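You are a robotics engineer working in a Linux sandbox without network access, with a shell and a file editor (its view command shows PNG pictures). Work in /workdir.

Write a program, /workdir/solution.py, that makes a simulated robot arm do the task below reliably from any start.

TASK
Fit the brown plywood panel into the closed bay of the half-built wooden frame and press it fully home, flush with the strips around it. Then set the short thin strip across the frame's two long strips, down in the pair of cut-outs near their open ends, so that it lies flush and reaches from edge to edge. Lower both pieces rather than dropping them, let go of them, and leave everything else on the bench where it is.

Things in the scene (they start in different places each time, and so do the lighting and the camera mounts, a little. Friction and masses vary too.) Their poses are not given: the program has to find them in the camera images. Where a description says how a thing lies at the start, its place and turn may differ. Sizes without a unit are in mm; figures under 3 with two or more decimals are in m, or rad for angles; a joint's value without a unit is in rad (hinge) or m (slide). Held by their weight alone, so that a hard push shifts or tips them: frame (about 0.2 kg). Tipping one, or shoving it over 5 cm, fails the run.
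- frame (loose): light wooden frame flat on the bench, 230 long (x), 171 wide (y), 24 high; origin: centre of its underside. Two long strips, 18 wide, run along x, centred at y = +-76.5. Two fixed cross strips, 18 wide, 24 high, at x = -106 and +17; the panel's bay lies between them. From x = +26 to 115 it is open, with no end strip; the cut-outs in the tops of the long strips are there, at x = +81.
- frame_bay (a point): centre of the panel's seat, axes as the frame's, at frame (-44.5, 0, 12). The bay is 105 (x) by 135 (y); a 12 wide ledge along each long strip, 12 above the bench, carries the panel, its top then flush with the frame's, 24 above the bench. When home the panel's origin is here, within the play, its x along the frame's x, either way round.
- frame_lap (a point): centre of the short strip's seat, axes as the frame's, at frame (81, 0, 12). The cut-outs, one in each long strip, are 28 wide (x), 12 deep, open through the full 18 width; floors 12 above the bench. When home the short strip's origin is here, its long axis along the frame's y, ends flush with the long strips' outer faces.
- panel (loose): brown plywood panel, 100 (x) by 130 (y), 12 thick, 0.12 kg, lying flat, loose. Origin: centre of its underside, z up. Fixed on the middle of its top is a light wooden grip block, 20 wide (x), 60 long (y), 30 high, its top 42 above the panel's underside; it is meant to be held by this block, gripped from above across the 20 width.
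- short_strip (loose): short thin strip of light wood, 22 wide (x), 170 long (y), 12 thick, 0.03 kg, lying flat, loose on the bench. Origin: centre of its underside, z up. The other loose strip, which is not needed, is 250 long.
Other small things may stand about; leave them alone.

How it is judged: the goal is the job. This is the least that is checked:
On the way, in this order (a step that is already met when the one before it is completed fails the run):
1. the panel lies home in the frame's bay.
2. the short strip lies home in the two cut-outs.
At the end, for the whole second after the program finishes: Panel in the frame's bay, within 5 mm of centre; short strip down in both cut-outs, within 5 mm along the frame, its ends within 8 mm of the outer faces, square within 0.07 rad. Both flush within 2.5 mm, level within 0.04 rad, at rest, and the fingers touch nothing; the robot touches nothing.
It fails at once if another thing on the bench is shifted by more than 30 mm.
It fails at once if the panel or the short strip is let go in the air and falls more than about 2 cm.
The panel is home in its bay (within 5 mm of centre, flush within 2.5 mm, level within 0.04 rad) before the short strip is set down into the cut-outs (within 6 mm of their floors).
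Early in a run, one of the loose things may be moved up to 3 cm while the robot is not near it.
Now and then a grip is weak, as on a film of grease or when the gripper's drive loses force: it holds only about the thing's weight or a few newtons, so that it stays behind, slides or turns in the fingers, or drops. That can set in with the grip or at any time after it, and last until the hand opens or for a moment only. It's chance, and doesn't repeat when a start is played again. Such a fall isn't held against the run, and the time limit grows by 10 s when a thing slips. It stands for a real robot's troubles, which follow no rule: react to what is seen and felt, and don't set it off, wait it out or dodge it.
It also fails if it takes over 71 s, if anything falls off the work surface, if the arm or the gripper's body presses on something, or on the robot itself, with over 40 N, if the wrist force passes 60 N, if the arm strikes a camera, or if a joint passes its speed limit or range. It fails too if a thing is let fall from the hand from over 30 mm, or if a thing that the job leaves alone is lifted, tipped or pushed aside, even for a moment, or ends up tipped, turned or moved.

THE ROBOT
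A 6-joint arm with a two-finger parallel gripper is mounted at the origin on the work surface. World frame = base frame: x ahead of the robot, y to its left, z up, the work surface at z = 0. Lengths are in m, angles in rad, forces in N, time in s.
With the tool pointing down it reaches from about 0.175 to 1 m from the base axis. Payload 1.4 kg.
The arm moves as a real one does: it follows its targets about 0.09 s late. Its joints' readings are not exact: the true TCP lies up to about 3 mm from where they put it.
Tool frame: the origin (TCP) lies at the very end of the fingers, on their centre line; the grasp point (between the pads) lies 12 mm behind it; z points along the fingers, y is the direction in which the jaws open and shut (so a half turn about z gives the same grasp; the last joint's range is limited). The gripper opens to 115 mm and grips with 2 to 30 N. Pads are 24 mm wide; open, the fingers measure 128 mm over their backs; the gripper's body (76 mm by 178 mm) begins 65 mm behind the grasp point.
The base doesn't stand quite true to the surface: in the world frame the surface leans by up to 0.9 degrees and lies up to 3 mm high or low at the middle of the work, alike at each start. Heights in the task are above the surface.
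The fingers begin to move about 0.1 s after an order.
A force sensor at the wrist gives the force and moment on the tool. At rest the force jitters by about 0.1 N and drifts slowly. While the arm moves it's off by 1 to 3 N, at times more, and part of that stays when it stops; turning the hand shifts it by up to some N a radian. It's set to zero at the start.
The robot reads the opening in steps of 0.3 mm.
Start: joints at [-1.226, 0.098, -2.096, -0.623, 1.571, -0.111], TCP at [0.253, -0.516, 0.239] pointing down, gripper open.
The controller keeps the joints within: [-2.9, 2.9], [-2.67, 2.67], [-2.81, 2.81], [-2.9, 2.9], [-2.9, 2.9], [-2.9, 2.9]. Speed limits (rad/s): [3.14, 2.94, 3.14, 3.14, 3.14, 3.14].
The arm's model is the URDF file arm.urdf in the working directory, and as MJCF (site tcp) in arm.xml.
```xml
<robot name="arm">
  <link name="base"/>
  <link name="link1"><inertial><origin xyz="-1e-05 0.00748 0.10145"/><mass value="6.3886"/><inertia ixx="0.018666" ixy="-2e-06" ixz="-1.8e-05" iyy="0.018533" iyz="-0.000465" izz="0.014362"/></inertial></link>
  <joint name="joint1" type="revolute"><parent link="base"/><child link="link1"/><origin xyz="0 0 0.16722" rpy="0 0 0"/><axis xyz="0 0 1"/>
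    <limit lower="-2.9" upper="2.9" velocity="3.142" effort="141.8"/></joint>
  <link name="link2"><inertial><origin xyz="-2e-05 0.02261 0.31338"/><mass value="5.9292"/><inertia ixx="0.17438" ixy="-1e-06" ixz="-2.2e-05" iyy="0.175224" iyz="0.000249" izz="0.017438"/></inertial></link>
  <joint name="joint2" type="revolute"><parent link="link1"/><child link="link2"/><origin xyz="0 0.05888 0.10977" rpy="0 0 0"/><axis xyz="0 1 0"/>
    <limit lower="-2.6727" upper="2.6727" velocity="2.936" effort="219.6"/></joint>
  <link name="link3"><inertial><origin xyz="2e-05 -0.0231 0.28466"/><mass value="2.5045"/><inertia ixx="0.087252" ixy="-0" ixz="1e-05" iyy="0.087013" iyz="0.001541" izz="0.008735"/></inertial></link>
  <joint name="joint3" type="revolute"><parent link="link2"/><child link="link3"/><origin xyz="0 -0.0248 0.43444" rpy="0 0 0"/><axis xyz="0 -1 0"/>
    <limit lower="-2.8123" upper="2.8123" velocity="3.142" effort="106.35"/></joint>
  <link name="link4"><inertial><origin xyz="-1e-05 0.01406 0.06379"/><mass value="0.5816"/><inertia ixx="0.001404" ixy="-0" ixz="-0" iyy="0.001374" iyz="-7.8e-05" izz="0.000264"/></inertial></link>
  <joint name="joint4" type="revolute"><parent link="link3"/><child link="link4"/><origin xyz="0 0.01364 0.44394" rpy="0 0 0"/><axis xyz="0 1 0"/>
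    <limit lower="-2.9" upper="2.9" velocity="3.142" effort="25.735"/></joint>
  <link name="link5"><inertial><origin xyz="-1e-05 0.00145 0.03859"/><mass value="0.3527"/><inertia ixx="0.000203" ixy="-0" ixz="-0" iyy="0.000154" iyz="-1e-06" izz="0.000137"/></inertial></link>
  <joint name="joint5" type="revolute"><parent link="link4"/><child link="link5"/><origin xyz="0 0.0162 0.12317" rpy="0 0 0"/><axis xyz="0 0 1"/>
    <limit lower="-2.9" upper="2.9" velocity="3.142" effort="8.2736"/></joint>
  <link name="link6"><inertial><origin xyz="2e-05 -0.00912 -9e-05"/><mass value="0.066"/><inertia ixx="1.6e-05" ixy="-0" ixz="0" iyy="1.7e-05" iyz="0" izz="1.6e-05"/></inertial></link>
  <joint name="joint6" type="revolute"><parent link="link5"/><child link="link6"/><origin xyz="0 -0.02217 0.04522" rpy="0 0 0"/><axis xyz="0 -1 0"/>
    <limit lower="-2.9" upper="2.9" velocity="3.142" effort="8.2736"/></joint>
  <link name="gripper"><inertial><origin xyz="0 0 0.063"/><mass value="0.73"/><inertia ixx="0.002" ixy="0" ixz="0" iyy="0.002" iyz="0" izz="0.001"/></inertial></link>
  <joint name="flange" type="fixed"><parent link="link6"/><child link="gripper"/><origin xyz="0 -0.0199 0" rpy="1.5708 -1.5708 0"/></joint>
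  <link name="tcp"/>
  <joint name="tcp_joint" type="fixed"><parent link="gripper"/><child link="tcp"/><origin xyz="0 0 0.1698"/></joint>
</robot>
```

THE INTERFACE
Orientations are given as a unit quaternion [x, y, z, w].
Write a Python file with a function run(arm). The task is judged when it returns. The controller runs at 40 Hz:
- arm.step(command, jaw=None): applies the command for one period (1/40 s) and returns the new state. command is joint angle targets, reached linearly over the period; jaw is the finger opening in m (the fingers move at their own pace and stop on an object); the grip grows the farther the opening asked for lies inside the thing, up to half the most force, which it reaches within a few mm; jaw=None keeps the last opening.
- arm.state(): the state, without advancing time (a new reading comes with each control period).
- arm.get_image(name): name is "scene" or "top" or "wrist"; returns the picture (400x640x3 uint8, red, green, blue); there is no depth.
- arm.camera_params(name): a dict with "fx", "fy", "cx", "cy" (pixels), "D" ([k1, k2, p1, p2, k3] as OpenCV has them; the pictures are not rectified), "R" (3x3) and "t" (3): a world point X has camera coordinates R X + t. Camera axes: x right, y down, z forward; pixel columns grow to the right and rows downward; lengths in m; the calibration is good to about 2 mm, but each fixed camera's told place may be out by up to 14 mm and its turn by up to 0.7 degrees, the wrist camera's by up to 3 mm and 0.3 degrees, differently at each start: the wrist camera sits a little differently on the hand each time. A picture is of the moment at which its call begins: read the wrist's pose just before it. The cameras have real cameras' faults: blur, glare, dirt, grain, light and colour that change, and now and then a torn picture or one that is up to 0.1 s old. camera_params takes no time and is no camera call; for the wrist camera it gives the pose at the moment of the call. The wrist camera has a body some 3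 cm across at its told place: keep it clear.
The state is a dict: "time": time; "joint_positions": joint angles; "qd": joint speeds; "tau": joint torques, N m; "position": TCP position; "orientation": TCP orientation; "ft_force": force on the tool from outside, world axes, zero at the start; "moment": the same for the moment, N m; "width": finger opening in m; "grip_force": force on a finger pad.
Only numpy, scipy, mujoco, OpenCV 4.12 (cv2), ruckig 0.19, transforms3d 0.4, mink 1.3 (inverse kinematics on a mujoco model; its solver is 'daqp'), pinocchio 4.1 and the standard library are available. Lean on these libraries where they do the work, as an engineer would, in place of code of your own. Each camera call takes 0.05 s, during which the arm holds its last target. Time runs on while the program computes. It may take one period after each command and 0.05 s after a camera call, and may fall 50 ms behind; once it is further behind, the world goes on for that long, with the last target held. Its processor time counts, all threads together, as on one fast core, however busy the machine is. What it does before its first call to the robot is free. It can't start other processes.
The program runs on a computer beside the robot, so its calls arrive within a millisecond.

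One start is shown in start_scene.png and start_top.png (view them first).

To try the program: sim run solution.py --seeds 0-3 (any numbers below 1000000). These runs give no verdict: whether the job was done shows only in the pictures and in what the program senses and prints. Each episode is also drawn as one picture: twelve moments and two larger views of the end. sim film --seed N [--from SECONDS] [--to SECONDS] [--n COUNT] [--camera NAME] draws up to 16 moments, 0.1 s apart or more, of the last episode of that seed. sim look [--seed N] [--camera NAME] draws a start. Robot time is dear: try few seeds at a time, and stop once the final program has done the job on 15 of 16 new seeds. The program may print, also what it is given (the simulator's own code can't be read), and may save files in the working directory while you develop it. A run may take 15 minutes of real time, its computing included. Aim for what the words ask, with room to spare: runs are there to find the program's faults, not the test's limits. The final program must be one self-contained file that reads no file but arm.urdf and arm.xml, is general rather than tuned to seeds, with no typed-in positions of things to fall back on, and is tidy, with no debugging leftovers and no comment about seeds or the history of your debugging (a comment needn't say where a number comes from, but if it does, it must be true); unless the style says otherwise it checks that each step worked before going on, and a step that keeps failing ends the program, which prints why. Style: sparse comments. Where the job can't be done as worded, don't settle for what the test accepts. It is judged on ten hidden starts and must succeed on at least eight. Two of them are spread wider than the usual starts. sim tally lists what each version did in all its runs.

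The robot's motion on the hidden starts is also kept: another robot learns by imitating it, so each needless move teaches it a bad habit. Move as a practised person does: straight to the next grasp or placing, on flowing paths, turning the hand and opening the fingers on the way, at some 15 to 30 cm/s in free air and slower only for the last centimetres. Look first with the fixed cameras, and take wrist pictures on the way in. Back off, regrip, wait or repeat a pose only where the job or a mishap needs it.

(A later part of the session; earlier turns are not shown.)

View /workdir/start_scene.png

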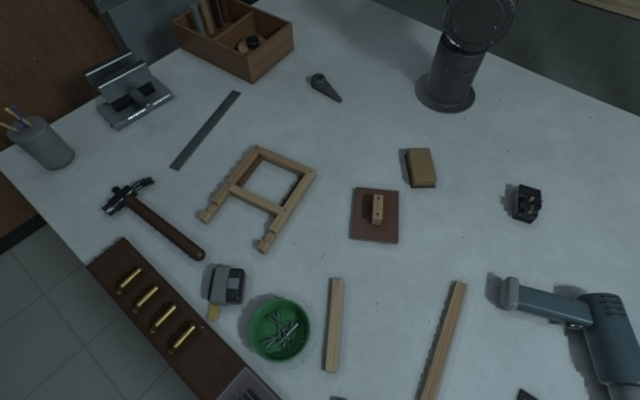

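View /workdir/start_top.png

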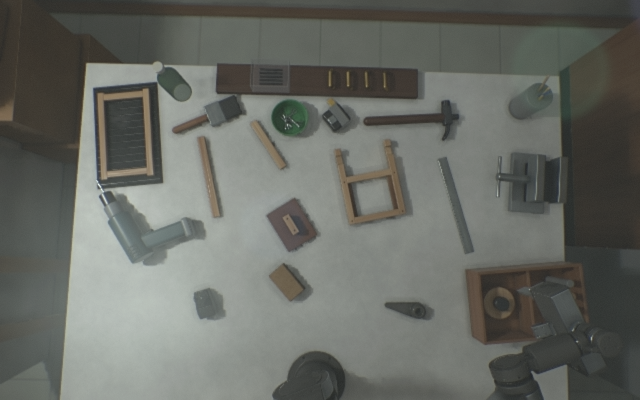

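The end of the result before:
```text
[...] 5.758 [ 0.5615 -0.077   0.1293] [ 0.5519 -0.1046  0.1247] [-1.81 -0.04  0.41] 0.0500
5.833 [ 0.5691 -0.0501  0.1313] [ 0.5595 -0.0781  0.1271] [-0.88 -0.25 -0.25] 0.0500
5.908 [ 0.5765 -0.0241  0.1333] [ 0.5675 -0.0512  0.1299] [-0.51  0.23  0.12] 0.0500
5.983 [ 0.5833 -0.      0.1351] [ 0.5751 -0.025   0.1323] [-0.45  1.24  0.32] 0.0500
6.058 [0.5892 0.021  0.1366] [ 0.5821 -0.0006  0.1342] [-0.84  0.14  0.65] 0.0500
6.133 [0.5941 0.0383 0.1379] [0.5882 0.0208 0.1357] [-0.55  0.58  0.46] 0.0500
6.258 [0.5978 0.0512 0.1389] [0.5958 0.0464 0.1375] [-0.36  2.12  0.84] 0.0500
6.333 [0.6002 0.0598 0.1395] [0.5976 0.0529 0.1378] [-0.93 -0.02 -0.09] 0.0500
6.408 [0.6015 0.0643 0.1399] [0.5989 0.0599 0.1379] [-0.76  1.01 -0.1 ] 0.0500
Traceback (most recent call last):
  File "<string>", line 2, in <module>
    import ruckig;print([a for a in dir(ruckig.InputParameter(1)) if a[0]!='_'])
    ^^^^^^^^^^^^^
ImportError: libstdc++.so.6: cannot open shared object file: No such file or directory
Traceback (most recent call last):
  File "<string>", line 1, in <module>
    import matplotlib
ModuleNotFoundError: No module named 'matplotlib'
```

```bash
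cd /workdir; python -c "
import numpy,cv2,mujoco,ruckig;print([a for a in dir(ruckig.InputParameter(1)) if a[0]!='_'])"; python -c "
import numpy,ruckig; print('ok')"; which python; cat $(which python) | head -c 300 | strings | head
```

```text
['control_interface', 'current_acceleration', 'current_position', 'current_velocity', 'degrees_of_freedom', 'duration_discretization', 'enabled', 'intermediate_positions', 'interrupt_calculation_duration', 'max_acceleration', 'max_jerk', 'max_position', 'max_velocity', 'min_acceleration', 'min_position', 'min_velocity', 'minimum_duration', 'per_dof_control_interface', 'per_dof_synchronization', 'per_section_max_acceleration', 'per_section_max_jerk', 'per_section_max_position', 'per_section_max_velocity', 'per_section_min_acceleration', 'per_section_min_position', 'per_section_min_velocity', 'per_section_minimum_duration', 'synchronization', 'target_acceleration', 'target_position', 'target_velocity', 'validate']
ok
/bin/python
bash: strings: command not found
```

```bash
cd /workdir; cat > vis.py <<'E'
"""Fit the panel into the frame's bay, then lay the short strip in the cut-outs."""
import itertools
from collections import deque
from dataclasses import dataclass

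import cv2
import mink
import mujoco
import numpy as np
import ruckig
from scipy.signal import fftconvolve
from scipy.spatial.transform import Rotation

cv2.setNumThreads(1)
MM = 1e-3
PERIOD = 1 / 40
inv = np.linalg.inv


class Failure(Exception):
    """A step that could not be done; ends the program."""


class Mishap(Exception):
    """A step that went wrong and is worth another try."""


def pose(xyz=(0, 0, 0), yaw=0.0, pitch=0.0, roll=0.0):
    T = np.eye(4)
    T[:3, :3] = Rotation.from_euler("ZYX", [yaw, pitch, roll]).as_matrix()
    T[:3, 3] = xyz
    return T


def yaw_of(T):
    return np.arctan2(T[1, 0], T[0, 0])


def tilt_of(T):
    return np.arccos(min(abs(T[2, 2]), 1.0))


def wrap(angle, period=2 * np.pi):
    return (angle + period / 2) % period - period / 2


def apply(T, points):
    return points @ T[:3, :3].T + T[:3, 3]


# ---------------------------------------------------------------- shapes

BENCH, WOOD, LEDGE, PLY, FINGER = range(5)

# CONTRAST[a, b] weighs log RGB so that it is higher on material a than on b.
WARMTH = np.array([1, 0, -1], np.float32)
REDNESS = np.array([1, -1.3, 0], np.float32)
CONTRAST = np.zeros((5, 5, 3), np.float32)
CONTRAST[[WOOD, LEDGE, PLY], BENCH] = WARMTH
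CONTRAST[WOOD, PLY] = [-0.5, 1.5, -0.5]
CONTRAST[PLY, WOOD] = -CONTRAST[WOOD, PLY]


class Shape:
    """A union of boxes, each (x0, x1, y0, y1, z0, z1, material) in mm."""

    def __init__(self, name, boxes):
        self.name = name
        table = np.array(boxes, float)
        self.lo, self.hi = table[:, 0:6:2] * MM, table[:, 1:6:2] * MM
        self.material = table[:, 6].astype(int)
        self.corners = np.array([list(itertools.product(*zip(lo, hi)))
                                 for lo, hi in zip(self.lo, self.hi)])
        self.radius = np.linalg.norm(self.corners[..., :2], axis=-1).max()

    def cast(self, origin, rays):
        """Depth and material at which rays, given in the shape's axes, first hit it."""
        rays = np.where(np.abs(rays) < 1e-9, 1e-9, rays).T[:, None]
        a, b = (self.lo - origin).T[..., None] / rays, (self.hi - origin).T[..., None] / rays
        near, far = np.minimum(a, b).max(0), np.maximum(a, b).min(0)
        near[near >= far] = np.inf
        return near.min(0), self.material[near.argmin(0)]


class Part(Shape):
    """A shape that is looked for: by its outline from above, then by its edges."""

    def __init__(self, name, boxes, top, colour, period, bare=()):
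        super().__init__(name, boxes)
        self.top, self.colour, self.period = top, colour, period
        points, tangents = [], []
        for box in self.corners:
            for a, b in itertools.combinations(box, 2):
                if np.count_nonzero(a != b) == 1:
                    length = np.linalg.norm(b - a)
                    n = max(int(length / (5 * MM)), 5 if a[2] == b[2] else 2)
                    points.append(a + np.outer((np.arange(n) + 0.5) / n, b - a))
                    tangents.append(np.tile((b - a) / length, (n, 1)))
        self.points, self.tangents = np.vstack(points), np.vstack(tangents)
        self.half = int(self.radius / MM) + 30
        self.plan = np.zeros((2 * self.half, 2 * self.half), np.float32)
        for box, value in [(b, 1) for b in boxes] + [(b, -1.5) for b in bare]:
            x0, x1, y0, y1 = (round(v + self.half) for v in box[:4])
            self.plan[x0:x1, y0:y1] = value
        self.blurred = {}

    def templates(self, yaws, cell):
        """Outline gradients, as complex numbers, on a grid of the given cell."""
        step, n = cell / MM, int(self.half * MM / cell)
        if cell not in self.blurred:
            self.blurred[cell] = cv2.GaussianBlur(self.plan, (0, 0), 0.7 * step)
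        out = []
        for yaw in yaws:
            c, s = step * np.cos(yaw), step * np.sin(yaw)
            A = np.array([[c, -s], [s, c]])
            M = np.c_[A, self.half - 0.5 - A @ [n, n]]
            g = gradient(cv2.warpAffine(self.blurred[cell], M, (2 * n + 1, 2 * n + 1),
                                        flags=cv2.INTER_LINEAR | cv2.WARP_INVERSE_MAP))
            out.append(g / np.abs(g).sum())
        return np.array(out)


def mirrored(boxes):
    return boxes + [(x0, x1, -y1, -y0, *rest) for x0, x1, y0, y1, *rest in boxes]


FRAME = Part("frame", mirrored([(-115, 67, 67.5, 85.5, 0, 24, WOOD),
                                (67, 95, 67.5, 85.5, 0, 12, WOOD),
                                (95, 115, 67.5, 85.5, 0, 24, WOOD),
                                (-97, 8, 55.5, 67.5, 0, 12, LEDGE)])
             + [(-115, -97, -67.5, 67.5, 0, 24, WOOD), (8, 26, -67.5, 67.5, 0, 24, WOOD)],
             top=24 * MM, colour=WARMTH, period=2 * np.pi)
PANEL = Part("panel", [(-50, 50, -65, 65, 0, 12, PLY), (-10, 10, -30, 30, 12, 42, WOOD)],
             top=12 * MM, colour=REDNESS, period=np.pi)
STRIP = Part("short strip", [(-11, 11, -85, 85, 0, 12, WOOD)],
             top=12 * MM, colour=WARMTH, period=np.pi, bare=mirrored([(-11, 11, 90, 108)]))


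def fingers(width):
    """What the fingers may hide from the wrist camera, in the tool frame."""
    w = width / MM / 2
    return Shape("fingers", mirrored([(-14, 14, w - 1.5, w + 8, -20, 2, FINGER),
                                      (-15, 15, w - 1.5, w + 12, -40, -20, FINGER),
                                      (-17, 17, w - 1.5, w + 17, -75, -40, FINGER)]))


# ---------------------------------------------------------------- vision

LOG = np.log(np.arange(256, dtype=np.float32) + 8)


def gradient(image):
    return (cv2.Sobel(image, -1, 0, 1) + 1j * cv2.Sobel(image, -1, 1, 0)) / 8


@dataclass
class Fit:
    pose: np.ndarray
    support: float = 0.0        # share of the expected edge points that were found
    count: int = 0              # how many were found
    spread: np.ndarray = None   # uncertainty along and about the part's axes


class View:
    """One picture with its camera and, for the wrist camera, the hand."""

    def __init__(self, arm, name):
        state, p = arm.state(), arm.camera_params(name)
        self.log = cv2.LUT(np.ascontiguousarray(arm.get_image(name)), LOG)
        self.extrinsic = np.vstack([np.c_[p["R"], p["t"]], [0, 0, 0, 1]])
        self.eye = inv(self.extrinsic)[:3, 3]
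        self.focal, self.centre = np.array([p["fx"], p["fy"]]), np.array([p["cx"], p["cy"]])
        self.distortion = p["D"]
        self.tool = tool_pose(state)
        self.hand = [(fingers(state["width"]), self.tool)] if name == "wrist" else []
        self.limit = np.array(self.log.shape[1::-1]) - (4, 16 if self.hand else 4)

    def project(self, points):
        c = apply(self.extrinsic, points)
        x, y = np.moveaxis(np.clip(c[..., :2] / np.maximum(c[..., 2:], 0.01), -1.4, 1.4), -1, 0)
        k1, k2, p1, p2, k3 = self.distortion
        r2 = x * x + y * y
        k = 1 + r2 * (k1 + r2 * (k2 + r2 * k3))
        return np.stack([x * k + 2 * p1 * x * y + p2 * (r2 + 2 * x * x),
                         y * k + 2 * p2 * x * y + p1 * (r2 + 2 * y * y)], -1) * self.focal + self.centre

    def inside(self, pixels):
        return ((pixels > 3) & (pixels < self.limit)).all(-1)

    def match(self, part, centre, reach, yaws, cell, hidden=()):
        """Outline match scores over yaw, x and y round centre, and the x and y values."""
        templates = part.templates(yaws, cell)
        n, margin = int(reach / cell), templates.shape[1] // 2
        steps = np.arange(-n - margin, n + margin + 1) * cell
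        grid = np.stack(np.meshgrid(steps, steps, [part.top], indexing="ij"), -1)[:, :, 0] + centre
        pixels = self.project(grid).astype(np.float32)
        blur = 0.4 * cell * self.focal[0] / np.linalg.norm(self.eye - centre)
        image = cv2.GaussianBlur(cv2.transform(self.log, part.colour[None]), (0, 0), blur)
        clear = np.ones(image.shape, np.uint8)
        for shape, T in [*self.hand, *hidden]:
            for box in self.project(apply(T, shape.corners)):
                cv2.fillConvexPoly(clear, cv2.convexHull(box.astype(np.int32)), 0)
        clear = cv2.erode(cv2.remap(clear, pixels, None, cv2.INTER_NEAREST), np.ones((3, 3), np.uint8))
        g = gradient(cv2.remap(image, pixels, None, cv2.INTER_LINEAR))
        g *= clear / np.sqrt(np.abs(g) ** 2 + 0.025 ** 2)
        scores = fftconvolve(g[None], templates[:, ::-1, ::-1].conj(), "valid", axes=(1, 2)).real
        steps = steps[margin:-margin]
        return scores, centre[0] + steps, centre[1] + steps

    def outline(self, part, T, others):
        """The part's edge points that show against another material, with outward normals."""
        points, tangents = apply(T, part.points), part.tangents @ T[:3, :3].T
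        keep = self.inside(self.project(points))
        points, tangents = points[keep], tangents[keep]
        side = np.cross(tangents, points - self.eye)
        side *= 0.1 * MM / np.linalg.norm(side, axis=1, keepdims=True)
        rays = np.vstack([points - side, points + side]) - self.eye
        depth, material = np.full(len(rays), np.inf), np.full(len(rays), BENCH)
        own = np.zeros(len(rays), bool)
        for shape, S in [(part, T), *others, *self.hand]:
            d, m = shape.cast(apply(inv(S), self.eye), rays @ S[:3, :3])
            nearer = d < depth
            depth[nearer], material[nearer], own[nearer] = d[nearer], m[nearer], shape is part
        depth, material, own = (a.reshape(2, -1) for a in (depth, material, own))
        front, index = depth.argmin(0), np.arange(len(points))
        weights = CONTRAST[material[front, index], material[1 - front, index]]
        keep = own[front, index] & weights.any(1)
        points, tangents, side = points[keep], tangents[keep], (side * (1 - 2 * front)[:, None])[keep]
        pixels = self.project(points)
        normals = (self.project(points + MM * tangents) - pixels)[:, ::-1] * (1, -1)
        normals *= np.sign(((self.project(points + side) - pixels) * normals).sum(1))[:, None]
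        normals /= np.linalg.norm(normals, axis=1, keepdims=True) + 1e-12
        return apply(inv(T), points), pixels, normals, weights[keep]

    def edges(self, smooth, pixels, normals, weights, reach):
        """Offset in pixels along each normal to the strongest edge, and whether there is one."""
        steps = np.arange(-reach - 2, reach + 3)
        lines = (pixels[:, None] + steps[:, None] * normals[:, None]).astype(np.float32)
        samples = cv2.remap(smooth, lines, None, cv2.INTER_LINEAR, borderMode=cv2.BORDER_REPLICATE)
        profile = np.einsum("nsc,nc->ns", samples, weights)
        drop = profile[:, :-2] - profile[:, 2:]
        best = (drop[:, 1:-1] * (1 - 0.4 * (steps[2:-2] / reach) ** 2)).argmax(1) + 1
        a, b, c = (drop[np.arange(len(drop)), best + k] for k in (-1, 0, 1))
        shift = np.clip(0.5 * (c - a) / np.maximum(2 * b - a - c, 1e-6), -1, 1)
        return steps[best + 1] + shift, b > 0.035

    def fit(self, part, guess, sigma, others=(), reaches=(12, 6, 4)):
        """Align the part's edges with the picture; sigma says how far the guess may be out."""
        smooth = cv2.GaussianBlur(self.log, (0, 0), 1.0 if self.hand else 0.6)
        prior = np.diag(np.asarray(sigma, float) ** -2)
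        state, T = np.zeros(6), guess
        for reach in reaches:
            local, pixels, normals, weights = self.outline(part, T, others)
            if len(local) < 12:
                return Fit(guess)
            offset, found = self.edges(smooth, pixels, normals, weights, reach)
            target = pixels + offset[:, None] * normals
            axes = np.eye(3)[:, None]
            nudged = local + 1e-4 * np.concatenate([axes + 0 * local, np.cross(axes, local)])
            J = ((self.project(apply(T, nudged)) - pixels) * normals).sum(-1).T / 1e-4
            error = offset
            for scale in np.geomspace(0.5 * reach, 0.25 * reach, 4):
                w = found / (1 + (error / scale) ** 2) ** 2 / 1.5 ** 2
                H = J.T @ (J * w[:, None]) + prior
                state += np.linalg.solve(H, J.T @ (w * error) - prior @ state)
                T = guess @ pose(state[:3], *state[:2:-1])
                error = ((target - self.project(apply(T, local))) * normals).sum(1)
        good = found & (np.abs(error) < (1.8 if self.hand else 1.0))
        return Fit(T, good.mean(), int(good.sum()), np.sqrt(np.diag(inv(H))))


def tool_pose(state):
    T = np.eye(4)
    T[:3, :3] = Rotation.from_quat(state["orientation"]).as_matrix()
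    T[:3, 3] = state["position"]
    return T


def peaks(scores, xs, ys, yaws, z, count, apart):
    """The best poses of a match, no two closer than apart."""
    best, turn = scores.max(0), scores.argmax(0)
    for _ in range(count):
        i, j = np.unravel_index(best.argmax(), best.shape)
        yield best[i, j], pose((xs[i], ys[j], z), yaws[turn[i, j]])
        best[np.hypot((xs - xs[i])[:, None], ys - ys[j]) < apart] = -np.inf
E
cat > t1.py <<'E'
from vis import *
import pickle,glob,time
np.set_printoptions(precision=4,suppress=True,linewidth=170)
class Fake:
    def __init__(s,st,p,im): s.a=(st,p,im)
    def state(s): return s.a[0]
    def camera_params(s,n): return s.a[1]
    def get_image(s,n): return s.a[2]
def draw(v,im,part,T,others=()):
    im=im[:,:,::-1].copy()
    for sh,S in v.hand:
        for b in v.project(apply(S,sh.corners)): cv2.polylines(im,[cv2.convexHull(b.astype('i4'))],True,(255,255,0))
    l,p,n,w=v.outline(part,T,others); o,f=v.edges(cv2.GaussianBlur(v.log,(0,0),1),p,n,w,4)
    for a,oo,ff in zip(p,o,f): cv2.circle(im,tuple((a*16).astype(int)),20,(0,255,0) if ff and abs(oo)<1.8 else (0,0,255),-1,cv2.LINE_AA,4)
    return im
if __name__=='__main__':
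  for j,f in enumerate(sorted(glob.glob('data/h_*'))):
    d=pickle.load(open(f,'rb')); ims=[]
    for i,sh in enumerate(d['shots']):
        k=('frame','panel','strip')[i//4]; part=(FRAME,PANEL,STRIP)[i//4]; x,y,a=d['o'][k][0,:3]
        t=time.time(); v=View(Fake(*sh),'wrist'); yaws=a+np.radians(np.arange(-20,21,4))
        sc,T=next(peaks(*v.match(part,np.array([x,y,0]),.048,yaws,.003),yaws,0,1,.01)); t1=time.time()
        r=v.fit(part,T,(.02,.02,.01,.03,.03,.2)); t2=time.time()
        print(k,'%.2f'%sc,r.pose[:3,3]*1e3,'%.4f'%yaw_of(r.pose),r.pose[:2,2],'%.2f %d'%(r.support,r.count),r.spread[:3]*1e3,'%.0f %.0f ms'%((t1-t)*1e3,(t2-t1)*1e3))
        if i%4!=1: ims.append(draw(v,sh[2],part,r.pose))
    cv2.imwrite(f'pics/h{j}.png',np.vstack([np.hstack(ims[k:k+3]) for k in (0,3,6)]))
E
OMP_NUM_THREADS=1 OPENBLAS_NUM_THREADS=1 python t1.py
```

View /workdir/pics/h0.png

```text
frame 0.58 [ 525.0236 -196.2186   -1.1985] -0.0531 [0.0332 0.0079] 0.71 161 [0.1293 0.1886 0.3699] 67 24 ms
frame 0.61 [ 525.4357 -196.4583   -0.0452] -0.0638 [ 0.0228 -0.0077] 0.97 236 [0.1025 0.0995 0.2759] 30 20 ms
frame 0.61 [ 525.4236 -196.2022   -0.2389] -0.0636 [ 0.0198 -0.0238] 0.97 235 [0.0981 0.0925 0.2547] 26 23 ms
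frame 0.49 [ 525.3507 -196.3056   -0.0754] -0.0639 [ 0.0155 -0.0068] 0.92 183 [0.0841 0.0969 0.3939] 33 23 ms
panel 0.66 [587.5837  58.9493  -0.8267] 1.3293 [0.0094 0.0454] 0.80 96 [0.2426 0.2048 0.5715] 16 9 ms
panel 0.77 [588.3212  58.7266   0.1115] 1.3168 [0.0035 0.0014] 0.95 126 [0.1477 0.184  0.519 ] 14 10 ms
panel 0.75 [588.1323  58.7267  -0.0591] 1.3159 [ 0.0165 -0.0018] 0.95 124 [0.1444 0.1722 0.5401] 21 10 ms
panel 0.61 [588.2593  58.9303   0.2565] 1.3166 [0.0046 0.0008] 0.95 113 [0.1246 0.1454 0.3073] 17 10 ms
strip 0.61 [646.4781 248.8012   0.3672] 1.1582 [ 0.0042 -0.0019] 0.82 67 [0.3223 0.3469 1.9393] 20 8 ms
strip 0.58 [647.4221 248.5215   2.5937] 1.1289 [0.0056 0.0144] 1.00 79 [0.1818 0.4888 1.8781] 19 7 ms
strip 0.60 [647.0083 248.5141   3.1726] 1.1231 [0.0112 0.01  ] 1.00 82 [0.1743 0.3062 1.7018] 20 8 ms
strip 0.55 [647.4922 248.6489   2.3281] 1.1251 [0.0074 0.0039] 1.00 74 [0.1573 2.3644 2.7995] 23 9 ms
frame 0.53 [ 467.4216 -206.4188   -2.9489] -0.2476 [ 0.0238 -0.0159] 0.72 161 [0.123  0.1792 0.3961] 38 28 ms
frame 0.55 [ 468.3543 -207.0366   -2.8321] -0.2590 [ 0.0237 -0.0076] 0.99 239 [0.0979 0.1039 0.2806] 35 28 ms
frame 0.55 [ 468.5646 -206.8012   -3.0771] -0.2585 [ 0.0188 -0.0271] 0.99 239 [0.0963 0.0943 0.2522] 35 27 ms
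frame 0.37 [ 468.8998 -207.0081   -2.331 ] -0.2589 [ 0.0184 -0.0085] 0.98 182 [0.1004 0.0922 0.402 ] 34 26 ms
panel 0.70 [350.9192 229.0271  -1.6836] 0.6463 [0.0024 0.0598] 0.91 125 [0.2082 0.2986 0.6396] 13 8 ms
panel 0.71 [351.6206 228.225    0.5671] 0.6450 [0.018  0.0202] 0.95 127 [0.1424 0.1554 0.4818] 16 9 ms
panel 0.71 [351.6203 228.3486   0.1255] 0.6468 [0.0252 0.0121] 0.95 127 [0.1368 0.1521 0.4985] 16 8 ms
panel 0.49 [352.1242 228.582    1.3013] 0.6497 [0.0149 0.0148] 0.98 96 [0.1143 0.1986 0.3638] 17 12 ms
strip 0.40 [547.6364  50.7798   6.9296] 1.9737 [-0.0017 -0.0092] 1.00 53 [ 0.259  20.      4.3647] 17 8 ms
strip 0.58 [569.1816  59.591    2.9375] 1.9834 [-0.003  -0.0005] 1.00 70 [0.3559 1.6857 2.5764] 16 9 ms
strip 0.59 [568.638   59.4517   2.0517] 1.9848 [-0.0001  0.002 ] 1.00 72 [0.354  1.6643 2.3725] 16 7 ms
strip 0.54 [569.6192  59.9311   2.2413] 1.9844 [-0.0038 -0.0013] 1.00 67 [0.3362 1.5817 1.575 ] 16 8 ms
frame 0.61 [ 476.8659 -113.3201   -2.3681] 0.1671 [0.0454 0.0018] 0.77 181 [0.127  0.196  0.5516] 23 21 ms
frame 0.55 [ 477.7917 -114.4355   -0.0416] 0.1598 [0.0187 0.0009] 0.98 229 [0.0992 0.1046 0.2829] 39 26 ms
frame 0.55 [ 477.7914 -114.2448   -0.3261] 0.1602 [ 0.0197 -0.0157] 0.98 226 [0.0958 0.0971 0.266 ] 27 17 ms
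frame 0.41 [ 478.0654 -114.0876   -0.1933] 0.1603 [0.015  0.0057] 0.90 189 [0.0928 0.0844 0.1788] 25 17 ms
panel 0.63 [511.4196 254.7309   2.023 ] 1.7052 [ 0.0055 -0.0005] 0.86 102 [0.2059 0.2328 0.6171] 13 8 ms
panel 0.56 [511.9534 254.0054   1.6238] 1.6931 [-0.008  0.   ] 0.99 117 [0.2148 0.2348 0.6119] 13 8 ms
panel 0.55 [512.6638 254.1979  -7.6519] 1.6923 [-0.0035 -0.0013] 0.99 115 [0.212  0.2201 0.5419] 13 12 ms
panel 0.47 [511.8576 254.3783   1.8068] 1.6900 [-0.0078 -0.0042] 0.96 104 [0.1912 0.1716 0.3531] 19 11 ms
strip 0.47 [674.348   66.3271  -3.3397] 2.7740 [-0.0063 -0.017 ] 0.89 59 [0.4065 0.4859 2.0236] 18 9 ms
strip 0.60 [674.7562  67.1307  -2.9862] 2.8048 [0.0195 0.0035] 1.00 83 [0.1614 0.3708 1.9753] 24 13 ms
strip 0.61 [674.8421  67.1142  -1.5638] 2.8080 [0.0219 0.0114] 1.00 83 [0.1589 0.3377 1.8573] 26 12 ms
strip 0.59 [675.7454  67.8898  -3.0756] 2.8095 [0.0066 0.0102] 1.00 77 [0.1586 0.3221 2.6641] 26 11 ms
```

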